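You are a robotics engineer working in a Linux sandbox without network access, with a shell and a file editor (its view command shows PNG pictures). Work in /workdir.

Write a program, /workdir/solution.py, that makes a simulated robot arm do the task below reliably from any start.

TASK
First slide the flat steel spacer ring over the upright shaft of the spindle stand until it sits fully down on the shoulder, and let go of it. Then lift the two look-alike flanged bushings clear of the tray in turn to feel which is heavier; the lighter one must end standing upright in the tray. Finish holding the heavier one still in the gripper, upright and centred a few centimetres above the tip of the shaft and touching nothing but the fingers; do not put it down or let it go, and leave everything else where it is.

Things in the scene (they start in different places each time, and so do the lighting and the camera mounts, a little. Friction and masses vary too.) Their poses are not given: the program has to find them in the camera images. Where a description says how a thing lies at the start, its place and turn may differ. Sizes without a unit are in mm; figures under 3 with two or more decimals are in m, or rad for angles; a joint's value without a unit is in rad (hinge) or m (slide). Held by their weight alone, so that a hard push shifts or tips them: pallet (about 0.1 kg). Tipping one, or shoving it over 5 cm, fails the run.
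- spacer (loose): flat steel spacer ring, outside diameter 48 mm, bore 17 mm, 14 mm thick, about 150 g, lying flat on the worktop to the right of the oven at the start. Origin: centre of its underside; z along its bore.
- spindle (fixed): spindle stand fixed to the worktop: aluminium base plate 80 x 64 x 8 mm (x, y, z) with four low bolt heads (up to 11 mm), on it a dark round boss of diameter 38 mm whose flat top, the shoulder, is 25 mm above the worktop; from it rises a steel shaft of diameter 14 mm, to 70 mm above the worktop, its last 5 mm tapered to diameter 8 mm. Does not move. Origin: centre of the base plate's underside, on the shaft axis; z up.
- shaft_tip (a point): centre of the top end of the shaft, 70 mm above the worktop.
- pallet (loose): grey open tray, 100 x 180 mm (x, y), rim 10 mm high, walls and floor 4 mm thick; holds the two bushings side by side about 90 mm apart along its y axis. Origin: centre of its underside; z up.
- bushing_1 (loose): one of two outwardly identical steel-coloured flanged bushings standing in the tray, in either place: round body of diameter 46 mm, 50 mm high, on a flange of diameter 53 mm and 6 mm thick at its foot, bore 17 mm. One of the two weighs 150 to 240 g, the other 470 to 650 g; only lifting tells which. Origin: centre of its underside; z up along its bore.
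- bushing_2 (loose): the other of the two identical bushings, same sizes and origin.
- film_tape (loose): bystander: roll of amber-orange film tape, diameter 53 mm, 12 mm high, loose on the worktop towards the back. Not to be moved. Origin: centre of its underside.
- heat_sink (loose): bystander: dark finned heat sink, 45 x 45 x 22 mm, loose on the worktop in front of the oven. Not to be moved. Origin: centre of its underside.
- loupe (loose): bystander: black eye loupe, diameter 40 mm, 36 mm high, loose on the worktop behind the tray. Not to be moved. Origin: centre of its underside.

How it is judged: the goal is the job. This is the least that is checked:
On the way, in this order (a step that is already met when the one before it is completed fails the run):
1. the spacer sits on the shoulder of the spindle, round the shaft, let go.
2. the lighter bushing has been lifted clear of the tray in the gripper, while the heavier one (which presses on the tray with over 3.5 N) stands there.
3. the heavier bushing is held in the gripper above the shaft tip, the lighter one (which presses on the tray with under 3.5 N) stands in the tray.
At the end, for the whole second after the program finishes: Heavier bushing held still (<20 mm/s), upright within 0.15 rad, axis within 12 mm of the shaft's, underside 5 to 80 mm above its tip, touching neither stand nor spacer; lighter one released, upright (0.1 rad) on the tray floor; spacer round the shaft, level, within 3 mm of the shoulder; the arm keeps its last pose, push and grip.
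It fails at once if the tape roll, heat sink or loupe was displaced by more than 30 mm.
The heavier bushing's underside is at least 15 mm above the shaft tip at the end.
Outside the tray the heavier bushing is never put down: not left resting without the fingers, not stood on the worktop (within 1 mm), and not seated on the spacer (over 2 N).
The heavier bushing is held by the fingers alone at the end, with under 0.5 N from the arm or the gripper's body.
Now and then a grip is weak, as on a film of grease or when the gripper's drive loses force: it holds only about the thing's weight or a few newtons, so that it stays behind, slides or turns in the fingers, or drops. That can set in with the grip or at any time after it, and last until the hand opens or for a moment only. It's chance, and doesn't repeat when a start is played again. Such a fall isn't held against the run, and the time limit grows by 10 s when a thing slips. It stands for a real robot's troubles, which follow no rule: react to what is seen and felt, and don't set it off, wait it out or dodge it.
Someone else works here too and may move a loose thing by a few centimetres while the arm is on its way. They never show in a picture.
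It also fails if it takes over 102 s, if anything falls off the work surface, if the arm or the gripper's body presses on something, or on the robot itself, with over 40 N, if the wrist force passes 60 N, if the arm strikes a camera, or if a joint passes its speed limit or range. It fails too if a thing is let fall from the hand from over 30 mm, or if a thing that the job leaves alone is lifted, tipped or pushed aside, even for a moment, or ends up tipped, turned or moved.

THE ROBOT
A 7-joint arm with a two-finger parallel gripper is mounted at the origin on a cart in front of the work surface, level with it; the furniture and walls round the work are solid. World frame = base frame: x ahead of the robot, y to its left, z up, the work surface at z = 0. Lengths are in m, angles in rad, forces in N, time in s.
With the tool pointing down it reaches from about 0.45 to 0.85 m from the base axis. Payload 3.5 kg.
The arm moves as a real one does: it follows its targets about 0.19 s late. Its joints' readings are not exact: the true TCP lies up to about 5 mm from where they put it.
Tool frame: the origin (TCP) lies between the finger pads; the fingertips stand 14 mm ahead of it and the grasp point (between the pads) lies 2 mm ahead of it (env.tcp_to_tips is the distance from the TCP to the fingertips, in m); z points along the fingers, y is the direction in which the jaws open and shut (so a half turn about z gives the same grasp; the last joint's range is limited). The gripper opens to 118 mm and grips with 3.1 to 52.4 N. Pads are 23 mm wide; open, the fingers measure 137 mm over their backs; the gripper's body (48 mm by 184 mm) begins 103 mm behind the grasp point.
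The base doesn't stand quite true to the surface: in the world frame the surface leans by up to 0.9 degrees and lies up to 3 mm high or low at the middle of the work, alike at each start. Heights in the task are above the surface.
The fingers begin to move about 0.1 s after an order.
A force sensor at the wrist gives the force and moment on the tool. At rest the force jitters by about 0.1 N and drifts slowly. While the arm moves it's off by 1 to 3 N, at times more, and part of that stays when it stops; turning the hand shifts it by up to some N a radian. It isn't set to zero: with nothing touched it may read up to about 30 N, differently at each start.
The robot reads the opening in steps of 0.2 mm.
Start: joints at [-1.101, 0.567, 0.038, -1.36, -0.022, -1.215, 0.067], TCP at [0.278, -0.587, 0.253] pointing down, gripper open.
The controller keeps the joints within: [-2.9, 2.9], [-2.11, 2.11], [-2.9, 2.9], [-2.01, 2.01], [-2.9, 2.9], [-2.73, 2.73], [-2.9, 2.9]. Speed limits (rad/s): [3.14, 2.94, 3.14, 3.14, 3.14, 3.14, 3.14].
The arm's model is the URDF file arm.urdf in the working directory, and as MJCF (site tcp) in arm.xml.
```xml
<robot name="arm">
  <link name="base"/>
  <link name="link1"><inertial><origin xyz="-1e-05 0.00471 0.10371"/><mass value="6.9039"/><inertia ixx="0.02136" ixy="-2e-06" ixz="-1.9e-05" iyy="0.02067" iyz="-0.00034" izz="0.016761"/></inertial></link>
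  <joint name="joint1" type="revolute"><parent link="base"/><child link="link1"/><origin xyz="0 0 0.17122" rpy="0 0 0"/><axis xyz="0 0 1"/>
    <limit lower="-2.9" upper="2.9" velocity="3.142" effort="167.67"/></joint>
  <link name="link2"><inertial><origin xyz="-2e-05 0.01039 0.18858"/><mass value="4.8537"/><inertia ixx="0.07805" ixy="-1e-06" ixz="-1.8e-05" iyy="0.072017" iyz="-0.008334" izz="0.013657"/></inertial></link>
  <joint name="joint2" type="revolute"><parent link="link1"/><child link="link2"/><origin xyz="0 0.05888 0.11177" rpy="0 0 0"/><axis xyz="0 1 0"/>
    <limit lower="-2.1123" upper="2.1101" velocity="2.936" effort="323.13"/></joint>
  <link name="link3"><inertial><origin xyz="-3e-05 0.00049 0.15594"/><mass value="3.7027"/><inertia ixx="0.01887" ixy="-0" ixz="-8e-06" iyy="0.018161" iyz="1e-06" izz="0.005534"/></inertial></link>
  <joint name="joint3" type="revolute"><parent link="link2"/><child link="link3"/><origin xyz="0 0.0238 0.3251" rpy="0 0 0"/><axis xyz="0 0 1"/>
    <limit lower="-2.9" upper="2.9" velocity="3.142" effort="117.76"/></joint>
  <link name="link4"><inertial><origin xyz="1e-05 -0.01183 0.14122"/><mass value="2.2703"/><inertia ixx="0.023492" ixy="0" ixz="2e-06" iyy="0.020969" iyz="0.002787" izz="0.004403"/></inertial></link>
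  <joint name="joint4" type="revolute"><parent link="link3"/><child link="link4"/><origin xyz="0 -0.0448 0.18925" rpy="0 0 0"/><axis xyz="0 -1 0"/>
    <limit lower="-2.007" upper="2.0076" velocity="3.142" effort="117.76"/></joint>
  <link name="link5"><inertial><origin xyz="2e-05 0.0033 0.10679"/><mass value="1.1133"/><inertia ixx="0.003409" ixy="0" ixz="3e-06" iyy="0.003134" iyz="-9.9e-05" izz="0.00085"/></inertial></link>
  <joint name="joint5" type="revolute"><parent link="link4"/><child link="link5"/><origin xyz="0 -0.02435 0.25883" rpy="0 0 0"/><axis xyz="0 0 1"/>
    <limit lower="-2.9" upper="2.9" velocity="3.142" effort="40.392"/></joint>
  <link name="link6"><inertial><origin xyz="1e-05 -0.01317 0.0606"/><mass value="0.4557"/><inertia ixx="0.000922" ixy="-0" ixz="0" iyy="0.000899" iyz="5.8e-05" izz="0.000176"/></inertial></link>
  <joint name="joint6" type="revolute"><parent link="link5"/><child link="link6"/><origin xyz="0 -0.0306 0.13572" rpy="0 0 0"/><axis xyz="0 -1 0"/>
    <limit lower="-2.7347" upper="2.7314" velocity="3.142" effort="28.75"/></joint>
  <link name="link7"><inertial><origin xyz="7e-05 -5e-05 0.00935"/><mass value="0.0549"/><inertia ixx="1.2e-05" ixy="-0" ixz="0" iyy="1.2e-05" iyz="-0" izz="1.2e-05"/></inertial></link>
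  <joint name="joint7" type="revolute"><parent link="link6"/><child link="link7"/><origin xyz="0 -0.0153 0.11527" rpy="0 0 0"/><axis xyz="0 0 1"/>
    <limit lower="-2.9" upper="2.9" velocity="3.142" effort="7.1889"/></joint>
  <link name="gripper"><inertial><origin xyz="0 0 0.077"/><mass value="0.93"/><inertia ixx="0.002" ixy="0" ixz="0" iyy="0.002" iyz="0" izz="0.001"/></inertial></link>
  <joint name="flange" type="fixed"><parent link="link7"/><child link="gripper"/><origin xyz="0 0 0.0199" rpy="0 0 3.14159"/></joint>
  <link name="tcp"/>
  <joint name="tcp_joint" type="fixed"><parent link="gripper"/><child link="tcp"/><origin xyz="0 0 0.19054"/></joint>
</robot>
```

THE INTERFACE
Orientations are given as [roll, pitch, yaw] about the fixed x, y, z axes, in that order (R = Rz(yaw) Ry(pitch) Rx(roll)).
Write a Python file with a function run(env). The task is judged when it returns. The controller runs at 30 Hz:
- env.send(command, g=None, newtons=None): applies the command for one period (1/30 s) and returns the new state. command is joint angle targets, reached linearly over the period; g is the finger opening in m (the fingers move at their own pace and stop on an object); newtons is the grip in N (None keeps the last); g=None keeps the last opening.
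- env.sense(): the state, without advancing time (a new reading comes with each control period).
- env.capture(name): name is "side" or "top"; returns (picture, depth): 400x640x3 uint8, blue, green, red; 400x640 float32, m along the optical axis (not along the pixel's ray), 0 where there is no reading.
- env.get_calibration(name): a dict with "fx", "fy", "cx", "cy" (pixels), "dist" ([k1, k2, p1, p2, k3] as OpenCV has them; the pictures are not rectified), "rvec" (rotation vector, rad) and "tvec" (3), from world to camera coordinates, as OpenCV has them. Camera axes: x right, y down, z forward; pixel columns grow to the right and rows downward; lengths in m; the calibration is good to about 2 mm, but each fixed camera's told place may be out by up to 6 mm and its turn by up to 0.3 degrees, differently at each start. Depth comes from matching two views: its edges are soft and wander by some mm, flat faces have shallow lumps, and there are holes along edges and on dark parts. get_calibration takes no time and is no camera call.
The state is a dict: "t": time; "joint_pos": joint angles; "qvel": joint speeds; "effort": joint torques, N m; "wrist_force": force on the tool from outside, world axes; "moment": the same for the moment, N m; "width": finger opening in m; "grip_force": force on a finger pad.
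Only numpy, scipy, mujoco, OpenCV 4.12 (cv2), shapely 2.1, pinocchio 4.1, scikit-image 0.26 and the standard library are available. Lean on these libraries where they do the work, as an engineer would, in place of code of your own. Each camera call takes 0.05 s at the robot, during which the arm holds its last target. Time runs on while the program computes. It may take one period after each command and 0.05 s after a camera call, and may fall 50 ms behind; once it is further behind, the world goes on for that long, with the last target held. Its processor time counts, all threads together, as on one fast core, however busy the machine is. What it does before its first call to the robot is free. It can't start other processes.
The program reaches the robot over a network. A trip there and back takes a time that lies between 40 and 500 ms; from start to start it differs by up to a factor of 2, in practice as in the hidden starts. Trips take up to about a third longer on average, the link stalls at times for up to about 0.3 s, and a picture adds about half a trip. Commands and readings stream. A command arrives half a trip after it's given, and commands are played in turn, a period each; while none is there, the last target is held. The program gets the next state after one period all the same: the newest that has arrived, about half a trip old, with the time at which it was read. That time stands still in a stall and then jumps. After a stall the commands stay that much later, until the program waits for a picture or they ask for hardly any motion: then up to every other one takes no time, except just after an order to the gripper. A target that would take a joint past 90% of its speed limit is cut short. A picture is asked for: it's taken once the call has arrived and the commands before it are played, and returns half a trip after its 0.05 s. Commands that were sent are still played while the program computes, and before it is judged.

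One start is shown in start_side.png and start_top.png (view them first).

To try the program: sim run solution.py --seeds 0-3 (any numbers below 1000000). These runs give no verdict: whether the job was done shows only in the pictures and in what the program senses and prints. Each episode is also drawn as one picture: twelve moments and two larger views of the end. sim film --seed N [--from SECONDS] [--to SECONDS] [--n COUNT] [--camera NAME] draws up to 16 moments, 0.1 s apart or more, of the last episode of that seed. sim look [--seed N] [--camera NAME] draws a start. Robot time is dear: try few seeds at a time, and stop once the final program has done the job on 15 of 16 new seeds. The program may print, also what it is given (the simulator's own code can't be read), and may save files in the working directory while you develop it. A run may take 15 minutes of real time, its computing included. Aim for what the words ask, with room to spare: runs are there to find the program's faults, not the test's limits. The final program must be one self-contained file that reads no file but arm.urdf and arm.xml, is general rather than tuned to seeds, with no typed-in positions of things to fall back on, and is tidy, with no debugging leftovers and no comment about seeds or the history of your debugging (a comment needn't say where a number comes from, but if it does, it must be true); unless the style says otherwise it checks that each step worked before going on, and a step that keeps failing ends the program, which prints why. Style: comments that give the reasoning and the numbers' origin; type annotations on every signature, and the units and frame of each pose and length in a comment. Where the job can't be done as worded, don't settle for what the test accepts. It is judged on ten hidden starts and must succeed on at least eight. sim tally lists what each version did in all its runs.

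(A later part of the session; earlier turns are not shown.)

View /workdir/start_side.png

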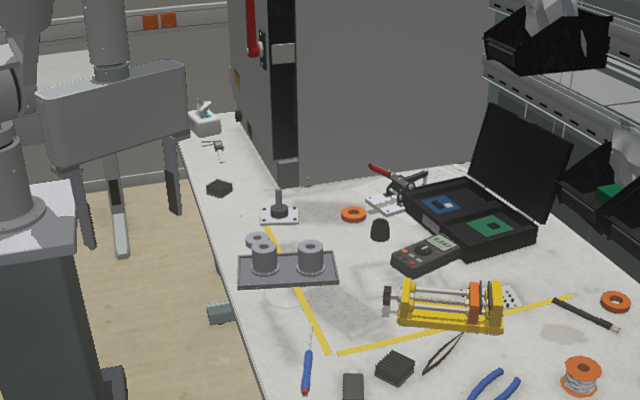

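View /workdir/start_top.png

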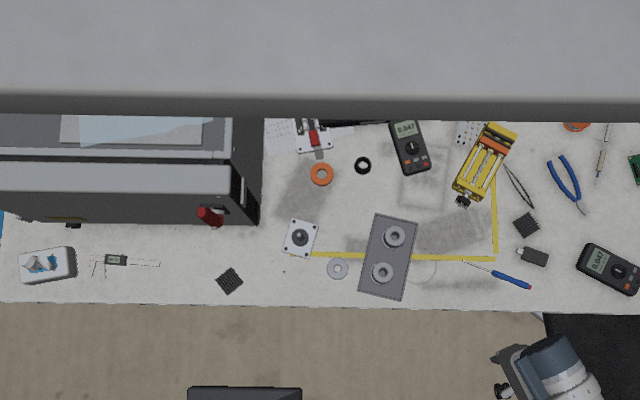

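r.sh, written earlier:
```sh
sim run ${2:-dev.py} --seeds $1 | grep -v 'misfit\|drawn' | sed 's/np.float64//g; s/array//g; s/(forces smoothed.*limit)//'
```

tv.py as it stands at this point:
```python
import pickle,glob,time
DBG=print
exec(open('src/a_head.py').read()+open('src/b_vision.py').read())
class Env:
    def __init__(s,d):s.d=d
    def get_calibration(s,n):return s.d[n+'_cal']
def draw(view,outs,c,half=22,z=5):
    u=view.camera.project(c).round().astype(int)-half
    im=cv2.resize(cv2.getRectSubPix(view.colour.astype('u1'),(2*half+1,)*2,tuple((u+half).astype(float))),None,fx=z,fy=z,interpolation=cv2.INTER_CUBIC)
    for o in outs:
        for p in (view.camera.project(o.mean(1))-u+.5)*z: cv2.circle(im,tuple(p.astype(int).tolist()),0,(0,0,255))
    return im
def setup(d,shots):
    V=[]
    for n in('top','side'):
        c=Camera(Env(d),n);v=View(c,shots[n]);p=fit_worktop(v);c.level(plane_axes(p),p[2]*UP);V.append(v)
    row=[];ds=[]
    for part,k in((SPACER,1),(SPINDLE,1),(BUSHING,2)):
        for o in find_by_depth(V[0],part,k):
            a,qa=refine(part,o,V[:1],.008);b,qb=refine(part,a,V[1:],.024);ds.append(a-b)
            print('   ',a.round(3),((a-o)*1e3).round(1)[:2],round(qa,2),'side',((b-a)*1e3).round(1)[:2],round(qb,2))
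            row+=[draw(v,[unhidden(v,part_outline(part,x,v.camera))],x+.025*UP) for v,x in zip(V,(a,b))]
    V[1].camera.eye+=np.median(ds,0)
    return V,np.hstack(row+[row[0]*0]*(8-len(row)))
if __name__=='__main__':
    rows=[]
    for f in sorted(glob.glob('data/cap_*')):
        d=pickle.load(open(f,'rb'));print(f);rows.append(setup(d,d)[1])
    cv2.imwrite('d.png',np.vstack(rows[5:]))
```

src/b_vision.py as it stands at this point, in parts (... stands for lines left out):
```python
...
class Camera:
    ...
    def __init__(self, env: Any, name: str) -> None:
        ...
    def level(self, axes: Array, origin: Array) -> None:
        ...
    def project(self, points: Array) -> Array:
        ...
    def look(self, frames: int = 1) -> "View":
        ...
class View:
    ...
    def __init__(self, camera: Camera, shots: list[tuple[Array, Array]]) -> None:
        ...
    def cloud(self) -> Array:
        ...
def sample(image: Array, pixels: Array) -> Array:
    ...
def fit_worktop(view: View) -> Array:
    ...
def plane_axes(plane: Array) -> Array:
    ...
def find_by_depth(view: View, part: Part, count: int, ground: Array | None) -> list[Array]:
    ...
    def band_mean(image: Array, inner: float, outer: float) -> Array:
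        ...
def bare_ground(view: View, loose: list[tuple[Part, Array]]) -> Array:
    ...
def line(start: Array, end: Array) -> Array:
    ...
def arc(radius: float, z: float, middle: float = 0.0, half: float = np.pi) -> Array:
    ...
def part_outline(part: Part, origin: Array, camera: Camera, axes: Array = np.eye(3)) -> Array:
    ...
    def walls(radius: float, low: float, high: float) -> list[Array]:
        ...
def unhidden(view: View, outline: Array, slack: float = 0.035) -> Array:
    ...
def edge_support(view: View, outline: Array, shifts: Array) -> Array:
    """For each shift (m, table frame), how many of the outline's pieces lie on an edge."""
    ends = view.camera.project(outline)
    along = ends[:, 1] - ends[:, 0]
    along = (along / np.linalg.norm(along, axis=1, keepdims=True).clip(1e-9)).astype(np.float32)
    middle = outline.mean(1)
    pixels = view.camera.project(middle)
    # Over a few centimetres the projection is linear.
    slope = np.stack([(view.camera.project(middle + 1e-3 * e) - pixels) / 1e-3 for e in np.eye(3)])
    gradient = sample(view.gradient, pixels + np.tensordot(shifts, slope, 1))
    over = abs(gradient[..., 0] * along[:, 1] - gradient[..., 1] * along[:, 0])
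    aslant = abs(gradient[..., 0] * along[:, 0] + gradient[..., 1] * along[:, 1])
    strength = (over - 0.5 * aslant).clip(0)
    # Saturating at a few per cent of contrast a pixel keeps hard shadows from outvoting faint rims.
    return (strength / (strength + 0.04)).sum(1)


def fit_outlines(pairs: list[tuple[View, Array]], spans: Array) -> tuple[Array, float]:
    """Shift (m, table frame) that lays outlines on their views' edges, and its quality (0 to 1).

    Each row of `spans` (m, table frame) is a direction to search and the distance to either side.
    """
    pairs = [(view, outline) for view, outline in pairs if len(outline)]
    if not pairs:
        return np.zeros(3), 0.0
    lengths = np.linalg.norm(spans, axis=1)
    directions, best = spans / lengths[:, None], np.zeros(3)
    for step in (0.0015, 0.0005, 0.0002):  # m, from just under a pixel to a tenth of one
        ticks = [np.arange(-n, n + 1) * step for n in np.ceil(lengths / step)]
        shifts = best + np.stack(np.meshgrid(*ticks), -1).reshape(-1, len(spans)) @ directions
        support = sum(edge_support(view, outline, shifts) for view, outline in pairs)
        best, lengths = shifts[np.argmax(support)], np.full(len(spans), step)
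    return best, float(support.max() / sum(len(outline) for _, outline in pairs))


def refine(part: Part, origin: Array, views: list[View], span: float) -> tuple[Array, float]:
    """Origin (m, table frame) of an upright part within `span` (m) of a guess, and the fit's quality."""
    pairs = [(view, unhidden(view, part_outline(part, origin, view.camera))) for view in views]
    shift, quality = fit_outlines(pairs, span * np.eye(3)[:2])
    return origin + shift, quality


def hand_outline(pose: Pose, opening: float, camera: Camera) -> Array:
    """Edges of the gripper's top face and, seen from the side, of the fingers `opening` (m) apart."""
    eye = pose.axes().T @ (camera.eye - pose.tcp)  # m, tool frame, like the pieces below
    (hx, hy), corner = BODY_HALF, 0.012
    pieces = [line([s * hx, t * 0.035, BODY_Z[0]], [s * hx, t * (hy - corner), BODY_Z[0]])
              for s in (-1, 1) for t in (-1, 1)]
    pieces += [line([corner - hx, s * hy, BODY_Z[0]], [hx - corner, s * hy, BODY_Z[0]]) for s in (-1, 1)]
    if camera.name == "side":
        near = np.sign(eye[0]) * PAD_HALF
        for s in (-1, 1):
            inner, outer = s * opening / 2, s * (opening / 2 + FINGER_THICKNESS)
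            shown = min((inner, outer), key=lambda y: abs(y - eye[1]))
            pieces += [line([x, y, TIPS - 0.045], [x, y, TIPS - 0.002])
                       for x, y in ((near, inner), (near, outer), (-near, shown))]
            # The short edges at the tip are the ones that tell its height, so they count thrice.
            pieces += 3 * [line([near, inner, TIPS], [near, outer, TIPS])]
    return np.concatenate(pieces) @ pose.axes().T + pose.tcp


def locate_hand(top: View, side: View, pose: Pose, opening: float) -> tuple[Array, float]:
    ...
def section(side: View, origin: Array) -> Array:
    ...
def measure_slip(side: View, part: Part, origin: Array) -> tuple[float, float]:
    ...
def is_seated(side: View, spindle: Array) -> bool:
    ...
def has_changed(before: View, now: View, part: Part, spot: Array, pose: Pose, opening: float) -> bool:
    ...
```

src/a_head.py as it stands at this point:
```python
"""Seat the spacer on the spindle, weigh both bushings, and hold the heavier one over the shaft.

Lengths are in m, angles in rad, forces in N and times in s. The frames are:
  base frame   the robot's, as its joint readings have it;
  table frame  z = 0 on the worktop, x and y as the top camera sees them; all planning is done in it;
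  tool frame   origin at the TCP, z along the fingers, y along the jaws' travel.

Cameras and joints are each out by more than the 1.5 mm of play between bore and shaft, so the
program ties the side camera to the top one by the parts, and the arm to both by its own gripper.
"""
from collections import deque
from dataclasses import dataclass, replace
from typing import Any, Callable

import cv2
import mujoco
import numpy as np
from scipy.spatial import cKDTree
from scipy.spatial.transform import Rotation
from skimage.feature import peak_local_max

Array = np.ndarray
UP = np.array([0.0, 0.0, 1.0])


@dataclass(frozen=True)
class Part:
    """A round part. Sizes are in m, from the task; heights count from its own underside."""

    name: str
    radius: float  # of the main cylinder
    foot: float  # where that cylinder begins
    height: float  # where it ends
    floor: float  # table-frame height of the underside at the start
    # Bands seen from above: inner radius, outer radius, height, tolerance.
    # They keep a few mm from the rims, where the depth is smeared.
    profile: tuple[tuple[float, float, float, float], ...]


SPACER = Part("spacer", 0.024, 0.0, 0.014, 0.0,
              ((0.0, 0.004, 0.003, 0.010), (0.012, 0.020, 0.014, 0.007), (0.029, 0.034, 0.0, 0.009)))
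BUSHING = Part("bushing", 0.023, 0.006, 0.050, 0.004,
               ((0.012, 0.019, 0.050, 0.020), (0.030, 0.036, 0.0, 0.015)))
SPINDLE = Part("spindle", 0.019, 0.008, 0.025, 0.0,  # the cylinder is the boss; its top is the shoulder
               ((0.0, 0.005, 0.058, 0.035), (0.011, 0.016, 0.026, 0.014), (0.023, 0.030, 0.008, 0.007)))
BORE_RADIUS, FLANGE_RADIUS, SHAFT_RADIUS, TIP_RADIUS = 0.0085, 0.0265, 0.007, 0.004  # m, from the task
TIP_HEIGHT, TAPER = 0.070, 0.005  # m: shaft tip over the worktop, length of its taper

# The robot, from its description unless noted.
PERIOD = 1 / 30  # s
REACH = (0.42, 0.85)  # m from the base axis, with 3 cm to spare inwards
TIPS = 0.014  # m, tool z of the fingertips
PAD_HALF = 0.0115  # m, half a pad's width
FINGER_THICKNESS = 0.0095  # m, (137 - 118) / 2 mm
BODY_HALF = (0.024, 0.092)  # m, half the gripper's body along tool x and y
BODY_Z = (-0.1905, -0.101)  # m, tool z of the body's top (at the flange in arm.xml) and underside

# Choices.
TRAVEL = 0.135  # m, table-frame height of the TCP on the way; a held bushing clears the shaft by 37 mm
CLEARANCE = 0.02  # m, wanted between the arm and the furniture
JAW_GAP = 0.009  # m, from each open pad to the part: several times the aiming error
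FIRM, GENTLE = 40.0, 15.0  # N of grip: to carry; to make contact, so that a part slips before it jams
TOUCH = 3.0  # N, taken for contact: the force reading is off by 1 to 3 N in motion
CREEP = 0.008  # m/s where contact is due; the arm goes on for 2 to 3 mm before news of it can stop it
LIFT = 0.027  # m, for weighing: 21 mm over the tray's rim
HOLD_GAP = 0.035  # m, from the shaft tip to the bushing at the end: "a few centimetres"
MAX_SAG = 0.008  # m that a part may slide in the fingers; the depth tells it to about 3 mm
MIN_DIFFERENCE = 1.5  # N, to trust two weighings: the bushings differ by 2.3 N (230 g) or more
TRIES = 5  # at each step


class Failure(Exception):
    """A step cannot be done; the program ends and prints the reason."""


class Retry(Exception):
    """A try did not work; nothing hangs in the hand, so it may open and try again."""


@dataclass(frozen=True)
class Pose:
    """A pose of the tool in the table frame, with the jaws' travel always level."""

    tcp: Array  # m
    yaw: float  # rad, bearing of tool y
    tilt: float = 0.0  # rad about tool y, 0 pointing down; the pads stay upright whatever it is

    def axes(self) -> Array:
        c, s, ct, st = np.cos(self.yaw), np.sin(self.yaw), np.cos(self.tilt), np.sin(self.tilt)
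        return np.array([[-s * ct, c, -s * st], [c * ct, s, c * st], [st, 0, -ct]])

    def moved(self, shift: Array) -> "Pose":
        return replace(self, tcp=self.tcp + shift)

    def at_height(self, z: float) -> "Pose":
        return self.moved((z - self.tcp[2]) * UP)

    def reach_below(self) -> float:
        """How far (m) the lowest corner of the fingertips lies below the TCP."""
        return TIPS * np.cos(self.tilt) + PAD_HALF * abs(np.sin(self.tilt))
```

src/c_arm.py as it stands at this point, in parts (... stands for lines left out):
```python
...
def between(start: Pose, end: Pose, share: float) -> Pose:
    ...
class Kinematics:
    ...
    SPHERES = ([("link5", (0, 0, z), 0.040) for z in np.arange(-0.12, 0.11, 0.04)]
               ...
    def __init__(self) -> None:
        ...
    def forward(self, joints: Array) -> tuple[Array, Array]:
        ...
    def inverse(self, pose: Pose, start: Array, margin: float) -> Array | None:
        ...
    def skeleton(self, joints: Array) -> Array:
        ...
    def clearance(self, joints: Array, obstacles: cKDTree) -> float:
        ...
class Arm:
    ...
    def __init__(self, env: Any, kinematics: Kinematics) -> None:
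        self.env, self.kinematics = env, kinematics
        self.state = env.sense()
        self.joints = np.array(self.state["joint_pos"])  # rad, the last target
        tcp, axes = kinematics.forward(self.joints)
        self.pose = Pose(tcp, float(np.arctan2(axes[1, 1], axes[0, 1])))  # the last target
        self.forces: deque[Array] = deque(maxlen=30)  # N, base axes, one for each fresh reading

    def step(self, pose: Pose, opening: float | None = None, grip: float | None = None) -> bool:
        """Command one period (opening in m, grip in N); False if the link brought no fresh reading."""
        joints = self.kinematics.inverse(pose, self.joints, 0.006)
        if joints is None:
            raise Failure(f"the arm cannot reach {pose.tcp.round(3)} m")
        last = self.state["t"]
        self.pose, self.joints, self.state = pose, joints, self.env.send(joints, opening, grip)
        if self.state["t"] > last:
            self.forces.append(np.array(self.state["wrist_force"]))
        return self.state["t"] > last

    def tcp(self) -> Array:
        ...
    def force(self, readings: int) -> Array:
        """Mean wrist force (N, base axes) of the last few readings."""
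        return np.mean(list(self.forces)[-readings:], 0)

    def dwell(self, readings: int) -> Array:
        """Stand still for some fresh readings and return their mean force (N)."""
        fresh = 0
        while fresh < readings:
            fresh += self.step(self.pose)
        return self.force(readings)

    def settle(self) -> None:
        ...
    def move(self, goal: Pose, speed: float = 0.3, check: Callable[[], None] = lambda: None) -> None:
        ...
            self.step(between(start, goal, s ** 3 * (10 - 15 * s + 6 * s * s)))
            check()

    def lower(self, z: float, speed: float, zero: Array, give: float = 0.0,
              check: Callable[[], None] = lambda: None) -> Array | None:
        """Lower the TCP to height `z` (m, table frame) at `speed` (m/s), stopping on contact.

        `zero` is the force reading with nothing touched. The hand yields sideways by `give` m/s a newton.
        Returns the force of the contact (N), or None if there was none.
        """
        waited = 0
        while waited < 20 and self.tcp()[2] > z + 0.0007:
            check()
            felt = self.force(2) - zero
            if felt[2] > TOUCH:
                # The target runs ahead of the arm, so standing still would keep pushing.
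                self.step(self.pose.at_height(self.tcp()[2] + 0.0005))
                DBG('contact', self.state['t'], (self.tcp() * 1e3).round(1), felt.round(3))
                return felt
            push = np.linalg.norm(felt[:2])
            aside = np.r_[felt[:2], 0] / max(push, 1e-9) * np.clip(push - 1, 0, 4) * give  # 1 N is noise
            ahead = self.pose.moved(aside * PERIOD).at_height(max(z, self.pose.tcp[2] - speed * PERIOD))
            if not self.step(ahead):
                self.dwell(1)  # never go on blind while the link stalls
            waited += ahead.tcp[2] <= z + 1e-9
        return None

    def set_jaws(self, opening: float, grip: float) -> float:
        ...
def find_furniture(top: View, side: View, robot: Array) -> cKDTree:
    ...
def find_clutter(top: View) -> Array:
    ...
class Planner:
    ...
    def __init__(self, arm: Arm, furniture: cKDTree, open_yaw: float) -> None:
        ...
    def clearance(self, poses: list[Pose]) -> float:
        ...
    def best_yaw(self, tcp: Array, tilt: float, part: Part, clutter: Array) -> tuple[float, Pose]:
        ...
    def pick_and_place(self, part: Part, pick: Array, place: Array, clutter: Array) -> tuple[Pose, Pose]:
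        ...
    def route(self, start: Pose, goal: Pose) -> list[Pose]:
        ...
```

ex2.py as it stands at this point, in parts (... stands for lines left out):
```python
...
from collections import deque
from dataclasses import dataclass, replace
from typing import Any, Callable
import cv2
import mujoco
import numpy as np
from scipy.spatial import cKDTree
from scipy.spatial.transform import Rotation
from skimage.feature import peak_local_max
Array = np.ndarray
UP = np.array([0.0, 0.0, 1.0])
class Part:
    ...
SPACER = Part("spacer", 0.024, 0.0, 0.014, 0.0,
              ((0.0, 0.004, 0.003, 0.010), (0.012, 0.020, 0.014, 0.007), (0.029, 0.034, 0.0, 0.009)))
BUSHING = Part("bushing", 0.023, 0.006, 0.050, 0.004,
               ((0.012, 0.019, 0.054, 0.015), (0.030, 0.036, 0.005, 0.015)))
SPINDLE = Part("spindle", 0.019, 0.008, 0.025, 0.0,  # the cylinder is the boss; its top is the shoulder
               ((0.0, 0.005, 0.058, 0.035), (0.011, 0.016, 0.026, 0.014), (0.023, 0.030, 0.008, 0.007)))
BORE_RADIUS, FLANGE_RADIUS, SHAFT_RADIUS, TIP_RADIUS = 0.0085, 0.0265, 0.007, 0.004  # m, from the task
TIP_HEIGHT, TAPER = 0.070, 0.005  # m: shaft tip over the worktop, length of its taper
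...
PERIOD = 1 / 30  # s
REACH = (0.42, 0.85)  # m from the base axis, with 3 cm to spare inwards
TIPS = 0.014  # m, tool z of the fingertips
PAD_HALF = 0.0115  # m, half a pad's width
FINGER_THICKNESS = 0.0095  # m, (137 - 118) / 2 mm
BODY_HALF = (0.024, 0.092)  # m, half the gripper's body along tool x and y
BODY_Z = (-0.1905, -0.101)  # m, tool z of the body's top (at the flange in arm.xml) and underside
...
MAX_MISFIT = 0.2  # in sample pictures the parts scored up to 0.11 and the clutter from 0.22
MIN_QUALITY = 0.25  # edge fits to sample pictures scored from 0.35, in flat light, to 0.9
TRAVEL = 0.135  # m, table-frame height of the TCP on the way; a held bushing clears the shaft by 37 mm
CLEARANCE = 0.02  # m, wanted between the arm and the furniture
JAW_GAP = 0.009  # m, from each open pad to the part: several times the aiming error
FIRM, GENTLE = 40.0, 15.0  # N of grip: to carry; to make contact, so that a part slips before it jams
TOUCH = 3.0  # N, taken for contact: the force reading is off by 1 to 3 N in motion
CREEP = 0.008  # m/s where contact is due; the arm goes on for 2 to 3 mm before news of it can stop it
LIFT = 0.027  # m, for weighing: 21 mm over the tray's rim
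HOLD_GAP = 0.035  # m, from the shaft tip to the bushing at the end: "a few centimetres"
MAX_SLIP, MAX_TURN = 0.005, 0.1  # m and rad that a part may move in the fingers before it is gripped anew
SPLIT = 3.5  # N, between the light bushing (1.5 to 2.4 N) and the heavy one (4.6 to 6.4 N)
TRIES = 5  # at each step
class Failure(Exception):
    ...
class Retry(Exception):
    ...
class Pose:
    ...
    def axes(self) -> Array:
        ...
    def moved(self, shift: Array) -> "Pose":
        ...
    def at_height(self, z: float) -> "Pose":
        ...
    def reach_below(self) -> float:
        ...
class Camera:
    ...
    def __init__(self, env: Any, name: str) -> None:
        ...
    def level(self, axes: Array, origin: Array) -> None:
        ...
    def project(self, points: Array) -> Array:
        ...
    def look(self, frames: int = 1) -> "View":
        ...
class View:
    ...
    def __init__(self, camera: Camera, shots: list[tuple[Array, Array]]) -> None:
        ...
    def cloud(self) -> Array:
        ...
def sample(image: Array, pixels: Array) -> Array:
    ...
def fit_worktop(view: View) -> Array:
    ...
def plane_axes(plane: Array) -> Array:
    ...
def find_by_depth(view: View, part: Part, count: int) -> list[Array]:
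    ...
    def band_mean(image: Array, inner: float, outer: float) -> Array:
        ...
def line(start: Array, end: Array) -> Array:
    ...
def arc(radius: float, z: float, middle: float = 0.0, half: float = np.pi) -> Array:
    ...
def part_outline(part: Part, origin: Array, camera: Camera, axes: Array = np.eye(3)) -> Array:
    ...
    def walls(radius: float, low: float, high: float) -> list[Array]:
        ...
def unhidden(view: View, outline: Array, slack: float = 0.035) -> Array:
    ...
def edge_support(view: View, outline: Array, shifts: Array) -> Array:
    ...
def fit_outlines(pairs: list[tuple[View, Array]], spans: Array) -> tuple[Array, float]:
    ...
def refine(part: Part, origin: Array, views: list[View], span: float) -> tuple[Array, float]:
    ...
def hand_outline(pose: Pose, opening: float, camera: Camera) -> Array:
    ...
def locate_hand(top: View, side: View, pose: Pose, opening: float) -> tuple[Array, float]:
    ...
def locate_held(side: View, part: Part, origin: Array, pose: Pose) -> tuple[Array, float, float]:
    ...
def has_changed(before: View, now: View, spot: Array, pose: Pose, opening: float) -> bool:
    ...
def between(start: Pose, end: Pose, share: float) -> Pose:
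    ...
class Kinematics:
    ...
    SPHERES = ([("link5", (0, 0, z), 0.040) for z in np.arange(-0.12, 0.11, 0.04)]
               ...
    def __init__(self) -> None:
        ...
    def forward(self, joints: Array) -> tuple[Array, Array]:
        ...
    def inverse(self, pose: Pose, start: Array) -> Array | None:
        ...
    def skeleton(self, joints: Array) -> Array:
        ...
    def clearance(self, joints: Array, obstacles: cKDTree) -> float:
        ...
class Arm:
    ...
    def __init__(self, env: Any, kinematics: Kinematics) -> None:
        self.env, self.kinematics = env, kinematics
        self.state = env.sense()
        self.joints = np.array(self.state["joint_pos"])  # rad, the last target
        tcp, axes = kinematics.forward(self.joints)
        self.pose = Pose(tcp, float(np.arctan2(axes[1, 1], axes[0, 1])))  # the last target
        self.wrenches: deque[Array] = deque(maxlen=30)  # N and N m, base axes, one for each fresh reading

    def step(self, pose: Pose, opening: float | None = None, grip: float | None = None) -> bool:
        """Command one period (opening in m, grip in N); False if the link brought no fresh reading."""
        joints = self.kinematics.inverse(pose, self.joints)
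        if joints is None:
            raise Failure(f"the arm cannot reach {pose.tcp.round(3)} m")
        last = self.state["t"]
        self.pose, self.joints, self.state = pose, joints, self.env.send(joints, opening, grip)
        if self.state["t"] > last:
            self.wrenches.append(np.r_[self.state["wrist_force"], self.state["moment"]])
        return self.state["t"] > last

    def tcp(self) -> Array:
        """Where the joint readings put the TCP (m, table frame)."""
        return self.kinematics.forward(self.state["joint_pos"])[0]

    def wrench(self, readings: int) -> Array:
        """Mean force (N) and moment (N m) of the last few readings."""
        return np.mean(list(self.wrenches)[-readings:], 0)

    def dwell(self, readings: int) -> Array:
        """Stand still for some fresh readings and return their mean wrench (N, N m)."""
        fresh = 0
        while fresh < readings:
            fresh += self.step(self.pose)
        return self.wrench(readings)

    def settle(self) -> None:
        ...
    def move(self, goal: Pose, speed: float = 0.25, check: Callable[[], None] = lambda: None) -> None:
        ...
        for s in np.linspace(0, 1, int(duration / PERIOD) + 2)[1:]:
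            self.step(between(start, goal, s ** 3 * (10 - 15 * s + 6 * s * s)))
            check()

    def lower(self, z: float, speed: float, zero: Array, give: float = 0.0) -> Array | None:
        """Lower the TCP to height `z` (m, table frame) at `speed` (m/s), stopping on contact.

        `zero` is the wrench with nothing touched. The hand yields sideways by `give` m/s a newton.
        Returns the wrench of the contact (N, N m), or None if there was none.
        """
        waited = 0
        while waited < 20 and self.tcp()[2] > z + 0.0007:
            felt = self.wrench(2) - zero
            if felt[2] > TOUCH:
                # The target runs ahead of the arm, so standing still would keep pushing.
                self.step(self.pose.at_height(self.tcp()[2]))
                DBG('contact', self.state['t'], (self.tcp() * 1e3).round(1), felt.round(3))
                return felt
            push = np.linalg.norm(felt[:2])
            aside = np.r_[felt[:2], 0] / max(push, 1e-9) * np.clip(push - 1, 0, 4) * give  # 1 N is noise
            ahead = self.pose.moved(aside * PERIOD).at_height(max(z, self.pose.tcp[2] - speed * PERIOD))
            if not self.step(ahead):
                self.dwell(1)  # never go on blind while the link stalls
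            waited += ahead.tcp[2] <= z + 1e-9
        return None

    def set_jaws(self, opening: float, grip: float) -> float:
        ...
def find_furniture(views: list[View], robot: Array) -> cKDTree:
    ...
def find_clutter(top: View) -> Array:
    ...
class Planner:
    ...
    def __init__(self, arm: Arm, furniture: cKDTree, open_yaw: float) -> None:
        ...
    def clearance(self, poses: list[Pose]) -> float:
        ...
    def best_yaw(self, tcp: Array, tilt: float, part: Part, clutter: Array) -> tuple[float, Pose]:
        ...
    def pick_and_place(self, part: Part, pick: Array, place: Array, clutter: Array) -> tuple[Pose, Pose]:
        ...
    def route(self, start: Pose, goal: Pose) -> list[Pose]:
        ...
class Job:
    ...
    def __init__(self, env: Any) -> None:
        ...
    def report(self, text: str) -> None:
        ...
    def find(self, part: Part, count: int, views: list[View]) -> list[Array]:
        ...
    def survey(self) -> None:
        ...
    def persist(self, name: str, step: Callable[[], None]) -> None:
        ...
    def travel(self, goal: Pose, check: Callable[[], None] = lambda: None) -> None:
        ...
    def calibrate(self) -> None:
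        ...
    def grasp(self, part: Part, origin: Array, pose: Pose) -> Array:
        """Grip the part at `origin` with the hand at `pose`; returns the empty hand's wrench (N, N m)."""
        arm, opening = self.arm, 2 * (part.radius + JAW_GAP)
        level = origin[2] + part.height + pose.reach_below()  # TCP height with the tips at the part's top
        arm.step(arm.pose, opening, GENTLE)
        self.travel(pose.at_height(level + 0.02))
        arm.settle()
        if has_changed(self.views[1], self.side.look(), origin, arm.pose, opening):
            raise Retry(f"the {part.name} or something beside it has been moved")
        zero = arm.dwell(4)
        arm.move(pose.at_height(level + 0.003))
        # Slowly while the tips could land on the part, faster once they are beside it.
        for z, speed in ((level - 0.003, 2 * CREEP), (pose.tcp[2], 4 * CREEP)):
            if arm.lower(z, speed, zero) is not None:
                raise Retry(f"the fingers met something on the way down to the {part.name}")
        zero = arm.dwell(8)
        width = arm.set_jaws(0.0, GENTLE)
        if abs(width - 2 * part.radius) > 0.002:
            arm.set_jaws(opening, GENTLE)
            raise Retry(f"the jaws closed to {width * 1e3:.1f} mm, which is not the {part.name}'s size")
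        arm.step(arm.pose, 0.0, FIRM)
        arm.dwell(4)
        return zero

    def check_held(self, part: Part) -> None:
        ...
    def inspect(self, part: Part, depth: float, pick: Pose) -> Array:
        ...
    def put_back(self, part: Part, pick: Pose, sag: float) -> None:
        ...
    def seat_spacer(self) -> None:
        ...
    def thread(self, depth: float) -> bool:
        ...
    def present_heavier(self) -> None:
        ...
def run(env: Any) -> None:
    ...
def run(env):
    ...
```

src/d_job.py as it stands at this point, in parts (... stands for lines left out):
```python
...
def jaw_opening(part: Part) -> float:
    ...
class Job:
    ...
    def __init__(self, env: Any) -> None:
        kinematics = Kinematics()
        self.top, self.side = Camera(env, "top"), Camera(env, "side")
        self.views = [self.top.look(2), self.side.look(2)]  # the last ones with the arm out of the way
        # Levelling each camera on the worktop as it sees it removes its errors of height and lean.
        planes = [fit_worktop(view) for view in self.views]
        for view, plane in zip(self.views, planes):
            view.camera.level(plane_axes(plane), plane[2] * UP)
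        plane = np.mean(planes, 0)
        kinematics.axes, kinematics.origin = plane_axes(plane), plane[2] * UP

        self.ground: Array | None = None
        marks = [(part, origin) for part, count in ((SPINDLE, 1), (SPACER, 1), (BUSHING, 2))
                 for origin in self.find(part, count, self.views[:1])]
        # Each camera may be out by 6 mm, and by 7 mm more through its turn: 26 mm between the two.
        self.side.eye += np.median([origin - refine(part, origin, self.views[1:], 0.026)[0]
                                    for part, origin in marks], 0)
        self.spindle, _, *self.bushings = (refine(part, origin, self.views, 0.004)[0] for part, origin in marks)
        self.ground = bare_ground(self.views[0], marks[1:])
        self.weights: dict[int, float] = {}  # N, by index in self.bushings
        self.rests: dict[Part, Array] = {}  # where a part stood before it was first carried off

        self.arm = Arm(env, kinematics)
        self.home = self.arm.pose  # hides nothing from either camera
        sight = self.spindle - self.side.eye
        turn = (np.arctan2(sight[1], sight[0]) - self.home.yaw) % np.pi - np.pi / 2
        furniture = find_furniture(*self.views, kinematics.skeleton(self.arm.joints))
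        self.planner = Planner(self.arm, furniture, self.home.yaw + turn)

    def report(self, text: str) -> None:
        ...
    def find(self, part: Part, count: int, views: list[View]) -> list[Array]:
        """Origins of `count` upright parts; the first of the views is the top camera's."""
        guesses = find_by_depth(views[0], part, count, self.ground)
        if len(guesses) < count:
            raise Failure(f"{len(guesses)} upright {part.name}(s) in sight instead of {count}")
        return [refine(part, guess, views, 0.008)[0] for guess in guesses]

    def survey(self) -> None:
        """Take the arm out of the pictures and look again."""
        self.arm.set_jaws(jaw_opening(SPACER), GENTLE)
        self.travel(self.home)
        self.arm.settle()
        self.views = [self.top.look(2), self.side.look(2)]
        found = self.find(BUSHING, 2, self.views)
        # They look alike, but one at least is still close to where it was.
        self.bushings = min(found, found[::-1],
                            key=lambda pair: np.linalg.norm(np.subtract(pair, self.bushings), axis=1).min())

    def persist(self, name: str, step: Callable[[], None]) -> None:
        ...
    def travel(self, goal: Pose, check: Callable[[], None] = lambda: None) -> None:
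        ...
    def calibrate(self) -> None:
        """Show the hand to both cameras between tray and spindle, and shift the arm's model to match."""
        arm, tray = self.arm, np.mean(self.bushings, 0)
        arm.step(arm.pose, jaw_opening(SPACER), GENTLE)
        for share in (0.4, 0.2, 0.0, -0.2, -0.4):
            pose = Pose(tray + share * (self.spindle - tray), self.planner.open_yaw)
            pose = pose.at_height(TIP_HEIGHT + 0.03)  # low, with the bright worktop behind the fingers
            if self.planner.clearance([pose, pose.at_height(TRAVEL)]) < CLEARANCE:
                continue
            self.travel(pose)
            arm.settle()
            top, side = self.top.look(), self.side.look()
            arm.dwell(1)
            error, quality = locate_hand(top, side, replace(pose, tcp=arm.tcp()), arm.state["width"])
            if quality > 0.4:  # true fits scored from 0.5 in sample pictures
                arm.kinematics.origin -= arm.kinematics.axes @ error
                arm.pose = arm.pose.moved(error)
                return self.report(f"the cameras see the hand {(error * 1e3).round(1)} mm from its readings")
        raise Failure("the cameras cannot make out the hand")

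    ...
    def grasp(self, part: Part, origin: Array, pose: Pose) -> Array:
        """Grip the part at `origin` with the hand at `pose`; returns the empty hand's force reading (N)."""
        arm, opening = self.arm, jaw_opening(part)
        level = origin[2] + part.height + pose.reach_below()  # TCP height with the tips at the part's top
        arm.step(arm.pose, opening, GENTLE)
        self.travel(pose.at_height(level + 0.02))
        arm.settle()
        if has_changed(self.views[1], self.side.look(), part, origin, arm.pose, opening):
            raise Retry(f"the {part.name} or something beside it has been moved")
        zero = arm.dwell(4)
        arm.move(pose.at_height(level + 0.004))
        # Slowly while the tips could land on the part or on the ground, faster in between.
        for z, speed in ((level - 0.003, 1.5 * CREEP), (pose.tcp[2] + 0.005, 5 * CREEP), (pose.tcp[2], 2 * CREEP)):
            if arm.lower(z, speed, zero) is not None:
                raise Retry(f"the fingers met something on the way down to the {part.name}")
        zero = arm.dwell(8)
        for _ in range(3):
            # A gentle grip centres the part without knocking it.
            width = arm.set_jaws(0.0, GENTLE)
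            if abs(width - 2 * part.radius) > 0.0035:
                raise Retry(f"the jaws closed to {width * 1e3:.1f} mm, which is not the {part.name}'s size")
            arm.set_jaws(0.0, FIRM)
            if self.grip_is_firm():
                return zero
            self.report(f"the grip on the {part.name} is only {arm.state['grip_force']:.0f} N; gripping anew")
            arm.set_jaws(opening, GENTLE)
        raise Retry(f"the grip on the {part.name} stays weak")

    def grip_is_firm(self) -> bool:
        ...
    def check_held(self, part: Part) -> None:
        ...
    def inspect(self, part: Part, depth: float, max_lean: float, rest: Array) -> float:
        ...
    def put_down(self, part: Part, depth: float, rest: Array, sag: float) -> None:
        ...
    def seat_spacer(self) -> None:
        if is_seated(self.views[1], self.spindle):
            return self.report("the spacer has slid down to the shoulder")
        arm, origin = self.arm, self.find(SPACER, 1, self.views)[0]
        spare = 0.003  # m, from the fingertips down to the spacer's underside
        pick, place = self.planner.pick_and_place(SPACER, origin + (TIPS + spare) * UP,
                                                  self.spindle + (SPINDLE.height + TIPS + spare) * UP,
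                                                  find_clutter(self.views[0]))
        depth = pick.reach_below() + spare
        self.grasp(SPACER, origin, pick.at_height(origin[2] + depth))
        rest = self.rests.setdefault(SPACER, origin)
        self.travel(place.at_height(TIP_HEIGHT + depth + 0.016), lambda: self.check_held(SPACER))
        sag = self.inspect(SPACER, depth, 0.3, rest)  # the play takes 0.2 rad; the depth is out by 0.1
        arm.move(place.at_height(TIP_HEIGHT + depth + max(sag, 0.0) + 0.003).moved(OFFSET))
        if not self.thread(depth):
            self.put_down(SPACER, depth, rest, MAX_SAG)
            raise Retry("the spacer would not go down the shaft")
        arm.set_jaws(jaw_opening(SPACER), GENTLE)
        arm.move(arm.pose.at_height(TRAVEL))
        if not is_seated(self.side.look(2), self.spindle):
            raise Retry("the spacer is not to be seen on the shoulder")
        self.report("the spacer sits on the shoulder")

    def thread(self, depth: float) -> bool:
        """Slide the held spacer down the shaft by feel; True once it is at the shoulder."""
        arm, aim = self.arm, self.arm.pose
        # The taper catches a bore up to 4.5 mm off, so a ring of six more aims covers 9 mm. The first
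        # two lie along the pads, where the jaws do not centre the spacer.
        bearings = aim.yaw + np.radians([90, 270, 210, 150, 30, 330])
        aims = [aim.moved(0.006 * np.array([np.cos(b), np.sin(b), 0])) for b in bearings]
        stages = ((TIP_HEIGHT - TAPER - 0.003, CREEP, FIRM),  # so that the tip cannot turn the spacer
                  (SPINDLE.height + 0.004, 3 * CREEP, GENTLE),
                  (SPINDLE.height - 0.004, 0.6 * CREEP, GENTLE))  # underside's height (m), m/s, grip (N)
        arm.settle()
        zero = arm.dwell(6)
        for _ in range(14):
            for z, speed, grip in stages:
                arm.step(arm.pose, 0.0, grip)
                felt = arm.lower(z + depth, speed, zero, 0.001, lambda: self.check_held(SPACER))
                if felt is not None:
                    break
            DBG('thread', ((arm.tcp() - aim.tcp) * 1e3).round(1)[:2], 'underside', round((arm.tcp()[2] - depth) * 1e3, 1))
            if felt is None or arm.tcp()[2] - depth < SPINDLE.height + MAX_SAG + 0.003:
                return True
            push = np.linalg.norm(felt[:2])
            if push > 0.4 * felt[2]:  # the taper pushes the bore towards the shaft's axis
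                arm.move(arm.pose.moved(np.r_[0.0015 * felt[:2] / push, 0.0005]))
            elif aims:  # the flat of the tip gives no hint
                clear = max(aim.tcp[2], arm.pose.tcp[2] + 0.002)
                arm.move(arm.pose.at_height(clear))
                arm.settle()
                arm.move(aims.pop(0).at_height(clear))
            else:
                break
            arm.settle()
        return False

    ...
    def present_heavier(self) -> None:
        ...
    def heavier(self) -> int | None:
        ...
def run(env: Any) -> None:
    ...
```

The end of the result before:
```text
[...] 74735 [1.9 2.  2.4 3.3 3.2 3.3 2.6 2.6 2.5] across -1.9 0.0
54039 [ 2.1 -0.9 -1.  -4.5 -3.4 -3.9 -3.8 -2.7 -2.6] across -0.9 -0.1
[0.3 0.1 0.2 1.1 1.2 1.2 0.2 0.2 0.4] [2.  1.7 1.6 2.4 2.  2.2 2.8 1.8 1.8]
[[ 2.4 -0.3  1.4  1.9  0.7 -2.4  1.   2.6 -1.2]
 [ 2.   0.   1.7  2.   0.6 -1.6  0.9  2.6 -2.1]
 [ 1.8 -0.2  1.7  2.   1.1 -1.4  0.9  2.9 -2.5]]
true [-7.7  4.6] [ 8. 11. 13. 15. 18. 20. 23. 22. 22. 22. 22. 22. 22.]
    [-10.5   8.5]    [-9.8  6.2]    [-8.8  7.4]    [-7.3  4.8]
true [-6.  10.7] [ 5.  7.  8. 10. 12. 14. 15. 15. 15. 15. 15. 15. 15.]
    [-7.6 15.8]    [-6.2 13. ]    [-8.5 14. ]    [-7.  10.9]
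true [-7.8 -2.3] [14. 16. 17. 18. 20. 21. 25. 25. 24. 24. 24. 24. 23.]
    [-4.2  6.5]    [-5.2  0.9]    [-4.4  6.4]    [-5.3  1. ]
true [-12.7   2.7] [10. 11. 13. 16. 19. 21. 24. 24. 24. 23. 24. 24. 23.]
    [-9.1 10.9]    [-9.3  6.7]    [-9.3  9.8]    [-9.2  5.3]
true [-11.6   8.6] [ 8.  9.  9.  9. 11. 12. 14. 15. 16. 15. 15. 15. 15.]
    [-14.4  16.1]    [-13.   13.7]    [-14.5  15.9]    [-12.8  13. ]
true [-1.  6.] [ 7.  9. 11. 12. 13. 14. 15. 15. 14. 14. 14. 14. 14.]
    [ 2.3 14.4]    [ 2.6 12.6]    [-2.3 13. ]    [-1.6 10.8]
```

```bash
cd /workdir; python - <<'E'
def sub(s,a,b,new):
    i=s.index(a);j=s.index(b,i);return s[:i]+new+s[j:]
s=open('src/b_vision.py').read()
s=sub(s,"def refine(","def hand_outline",'''def refine(part: Part, origin: Array, views: list[View], span: float) -> Array:
    """Origin (m, table frame) of an upright part that stands within `span` (m) of a guess."""
    pairs = [(view, unhidden(view, part_outline(part, origin, view.camera))) for view in views]
    peak, _ = fit_outlines(pairs, span * np.eye(3)[:2])
    # A wall seen edge-on is a hairline with an edge on either side, which splits the peak in two.
    ticks = np.arange(-10, 11) * 0.0005
    shifts = peak + np.stack(np.meshgrid(ticks, ticks, [0]), -1).reshape(-1, 3)
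    support = sum(edge_support(view, outline, shifts) for view, outline in pairs)
    return origin + np.average(shifts, 0, (support - 0.8 * support.max()).clip(1e-9))


''')
s=s.replace('''    pairs = [(view, outline) for view, outline in pairs if len(outline)]
    if not pairs:
        return np.zeros(3), 0.0
''','').replace("    ends = view.camera.project(outline)\n","    if not len(outline):\n        return np.zeros(len(shifts))\n    ends = view.camera.project(outline)\n").replace("/ sum(len(outline) for _, outline in pairs))","/ max(1, sum(len(outline) for _, outline in pairs)))")
open('src/b_vision.py','w').write(s)
s=open('src/a_head.py').read()
s=s.replace("((0.012, 0.019, 0.050, 0.020)","((0.0, 0.004, 0.012, 0.035), (0.012, 0.019, 0.050, 0.020)")
s=s.replace("\n# Choices.","SENSOR_Z = -0.2104  # m, tool z of joint 7 in arm.xml; in trials the wrist moment was about this point\n\n# Choices.")
open('src/a_head.py','w').write(s)
s=open('src/c_arm.py').read()
s=s.replace('np.array(self.state["wrist_force"])','np.r_[self.state["wrist_force"], self.state["moment"]]').replace("self.forces","self.wrenches").replace("# N, base axes","# N and N m, base axes").replace("Mean wrist force (N, base axes) of","Mean force (N) and moment (N m), in base axes, of").replace("def force","def wrench").replace("self.force(","self.wrench(").replace("mean force (N)","mean wrench (N, N m)").replace("the force reading with","the wrench with").replace("the force of the contact (N)","the wrench of the contact (N, N m)")
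open('src/c_arm.py','w').write(s)
s=open('src/d_job.py').read()
s=s.replace("0.026)[0]\n                                    for","0.026) for").replace("0.004)[0] for","0.004) for").replace("0.008)[0] for","0.008) for").replace("force reading (N)","wrench (N, N m)")
s=sub(s,"        # The taper catches","        stages =","")
s=s.replace("range(14):","range(8):")
s=sub(s,"            elif aims:","            arm.settle()\n        return False",'''            else:  # the spacer rests on the flat of the tip, and the moment tells on which side
                lever = -SENSOR_Z * arm.pose.axes()[:, 2] - depth * UP  # m, sensor to the bore's mouth
                towards = np.cross(UP, felt[3:] - np.cross(lever, felt[:3]))
                arm.move(arm.pose.at_height(max(aim.tcp[2], arm.pose.tcp[2] + 0.002)))
                arm.settle()
                # The bore is more than 4.5 mm off, or the taper would have caught it.
                arm.move(arm.pose.moved(0.005 * towards / np.linalg.norm(towards)))
''')
open('src/d_job.py','w').write(s)
E
cat > build.py <<'E'
import glob,re
s=''.join(open(f).read() for f in sorted(glob.glob('src/[a-d]*.py')))
s=''.join(l for l in s.splitlines(True) if not l.strip().startswith('DBG(')).replace('.moved(OFFSET)','')
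assert not re.search('DBG|SHOW|OFFSET',s)
open('solution.py','w').write(s)
E
cat src/*.py > dev.py; python build.py; cat dev.py inj_a.txt > dev_a.py
sed 's/^dev.DBG=.*/dev.DBG=lambda *a:a[0]=="misfit" and print(a[1:],end=" ")/; /^for x in np.arange(.70/,$d' tp.py > tp2.py; python tp2.py | cut -c1-175; sh r.sh 20 dev_a.py; awk 'length>120' solution.py
```

```text
('spindle', [0.09, 0.41, 0.44]) ('spacer', [0.07, 0.23, 0.26]) ('bushing', [0.02, 0.02, 0.31, 0.32]) ('spacer', [0.06, 0.28, 0.3]) [ 0.6028 -0.1488  0.    ] [ 0.505 -0.161 -0.
('spindle', [0.09, 0.4, 0.42]) ('spacer', [0.05, 0.22, 0.26]) ('bushing', [0.02, 0.03, 0.3, 0.31]) ('spacer', [0.05, 0.28, 0.29]) [ 0.5275 -0.1232  0.    ] [ 0.588 -0.208 -0. 
('spindle', [0.11, 0.44, 0.44]) ('spacer', [0.05, 0.26, 0.27]) ('bushing', [0.02, 0.03, 0.31, 0.31]) ('spacer', [0.05, 0.3, 0.3]) [ 0.5715 -0.1918  0.    ] [ 0.681 -0.161 -0. 
('spindle', [0.05, 0.38, 0.39]) ('spacer', [0.03, 0.25, 0.27]) ('bushing', [0.02, 0.03, 0.3, 0.32]) ('spacer', [0.02, 0.3, 0.3]) [ 0.5757 -0.232   0.    ] [ 0.465 -0.195 -0.  
('spindle', [0.09, 0.45, 0.45]) ('spacer', [0.05, 0.26, 0.28]) ('bushing', [0.03, 0.03, 0.3, 0.3]) ('spacer', [0.04, 0.28, 0.3]) [ 0.5455 -0.1972  0.    ] [ 0.648 -0.239 -0.  
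('spindle', [0.05, 0.38, 0.44]) ('spacer', [0.08, 0.22, 0.26]) ('bushing', [0.02, 0.03, 0.31, 0.32]) ('spacer', [0.08, 0.29, 0.29]) [ 0.5865 -0.2935  0.    ] [ 0.5   -0.178 -0
('spindle', [0.06, 0.4, 0.45]) ('spacer', [0.05, 0.25, 0.26]) ('bushing', [0.02, 0.02, 0.32, 0.32]) ('spacer', [0.04, 0.3, 0.3]) [ 0.5526 -0.2074  0.    ] [ 0.486 -0.069 -0.  
('spindle', [0.05, 0.36, 0.42]) ('spacer', [0.03, 0.24, 0.25]) ('bushing', [0.02, 0.04, 0.31, 0.32]) ('spacer', [0.02, 0.3, 0.3]) [ 0.5377 -0.2873  0.    ] [ 0.481 -0.126 -0. 
('spindle', [0.07, 0.43, 0.43]) ('spacer', [0.08, 0.23, 0.25]) ('bushing', [0.01, 0.02, 0.31, 0.32]) ('spacer', [0.08, 0.31, 0.31]) [ 0.5425 -0.2826  0.    ] [ 0.53  -0.134 -0
('spindle', [0.04, 0.4, 0.43]) ('spacer', [0.04, 0.26, 0.29]) ('bushing', [0.01, 0.02, 0.31, 0.32]) ('spacer', [0.04, 0.28, 0.3]) [ 0.6364 -0.3164  0.    ] [ 0.461 -0.243 -0. 
('spindle', [0.07, 0.39, 0.43]) ('spacer', [0.04, 0.24, 0.27]) ('bushing', [0.03, 0.03, 0.31, 0.32]) ('spacer', [0.04, 0.27, 0.29]) [ 0.6021 -0.1928  0.    ] [ 0.497 -0.146 -0
('spindle', [0.06, 0.43, 0.45]) ('spacer', [0.05, 0.22, 0.26]) ('bushing', [0.02, 0.03, 0.32, 0.32]) ('spacer', [0.05, 0.3, 0.3]) [ 0.4678 -0.2753  0.    ] [ 0.511 -0.174 -0. 
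('spindle', [0.05, 0.39, 0.42]) ('spacer', [0.05, 0.26, 0.26]) ('bushing', [0.02, 0.03, 0.31, 0.32]) ('spacer', [0.04, 0.3, 0.3]) [ 0.6003 -0.1392  0.    ] [ 0.477 -0.146 -0. 
seed 20: ran (71.93 s, 1.48 s of it while the program computed)
  peaks : {'wrist_N': 15.66, 'joint_speed': 0.46}; upsets: ['spacer was moved 26 mm at 2.9 s']
  printed:
        . hand [-0.9 -5.6  3.5] [-1.6 -1.5  1.8] 0.55
      4.5 s  the cameras see the hand [-2.5 -7.1  5.3] mm from its readings
        . seated 0
        . plan 0.0 [(([ 0.6365, -0.3163,  0.017 ]), (0.0), (0.0)), (([ 0.4606, -0.2433,  0.042 ]), (0.0), (0.0))]
        . changed 272 240
      7.4 s  seating the spacer: the spacer or something beside it has been moved
        . seated 0
        . plan 0.0 [(([ 0.6152, -0.301 ,  0.017 ]), (0.0), (0.0)), (([ 0.4606, -0.2433,  0.042 ]), (0.0), (0.0))]
        . changed 2 0
        . slip spacer 187 6 2 -0.0
        . contact 23.8417 [ 467.5 -248.7   87.7] [ 7.000e-03  8.730e-01  4.277e+00  2.050e-01  6.000e-03 -2.000e-03]
        . thread [ 0.9 -0.5] underside 70.7
        . contact 27.2083 [ 461.8 -244.5   83.7] [-3.381  0.313  3.319  0.086  0.788  0.004]
        . thread [-4.8  3.8] underside 66.7
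        . contact 29.1417 [ 461.  -244.1   82.1] [-3.423  0.537  3.403  0.054  0.754 -0.006]
        . thread [-5.6  4.1] underside 65.1
        . contact 33.975 [ 459.6 -244.5   42.7] [-0.544  0.582  6.592  0.201  0.069  0.015]
        . thread [-7.   3.8] underside 25.7
        . seated 53
     35.3 s  the spacer sits on the shoulder
        . plan 0.0 [(([ 0.581 , -0.4254,  0.032 ]), (0.0), (0.0)), (([ 0.4606, -0.2433,  0.133 ]), (0.0), (0.0))]
        . changed 1 0
        . slip bushing 227 4 2 -0.0
     44.8 s  the bushing at [ 0.581 -0.425] m weighs 5.8 N
        . contact 45.4083 [ 581.6 -426.    59. ] [-1.457e+00  8.300e-01  5.235e+00  2.000e-01  3.420e-01 -3.000e-03]
        . slip bushing 264 4 2 0.08
        . plan 0.0 [(([ 0.4995, -0.4276,  0.032 ]), (0.0), (0.0)), (([ 0.4606, -0.2433,  0.133 ]), (0.0), (0.0))]
        . changed 34 0
        . slip bushing 246 4 4 0.04
     55.6 s  the bushing at [ 0.5   -0.428] m weighs 2.1 N
        . contact 57.65 [ 499.7 -427.6   34.2] [-2.790e-01  7.850e-01  7.647e+00  1.760e-01  1.140e-01 -3.000e-03]
        . slip bushing 292 4 2 0.08
        . plan 0.0 [(([ 0.581 , -0.4254,  0.032 ]), (0.0), (0.0)), (([ 0.4606, -0.2433,  0.133 ]), (0.0), (0.0))]
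        . changed 60 0
        . slip bushing 229 4 2 -0.0
        . slip bushing 193 4 6 -0.0
     70.5 s  holding the heavier bushing 31 mm above the shaft tip
    data/run_51069.pkl
1 run
```

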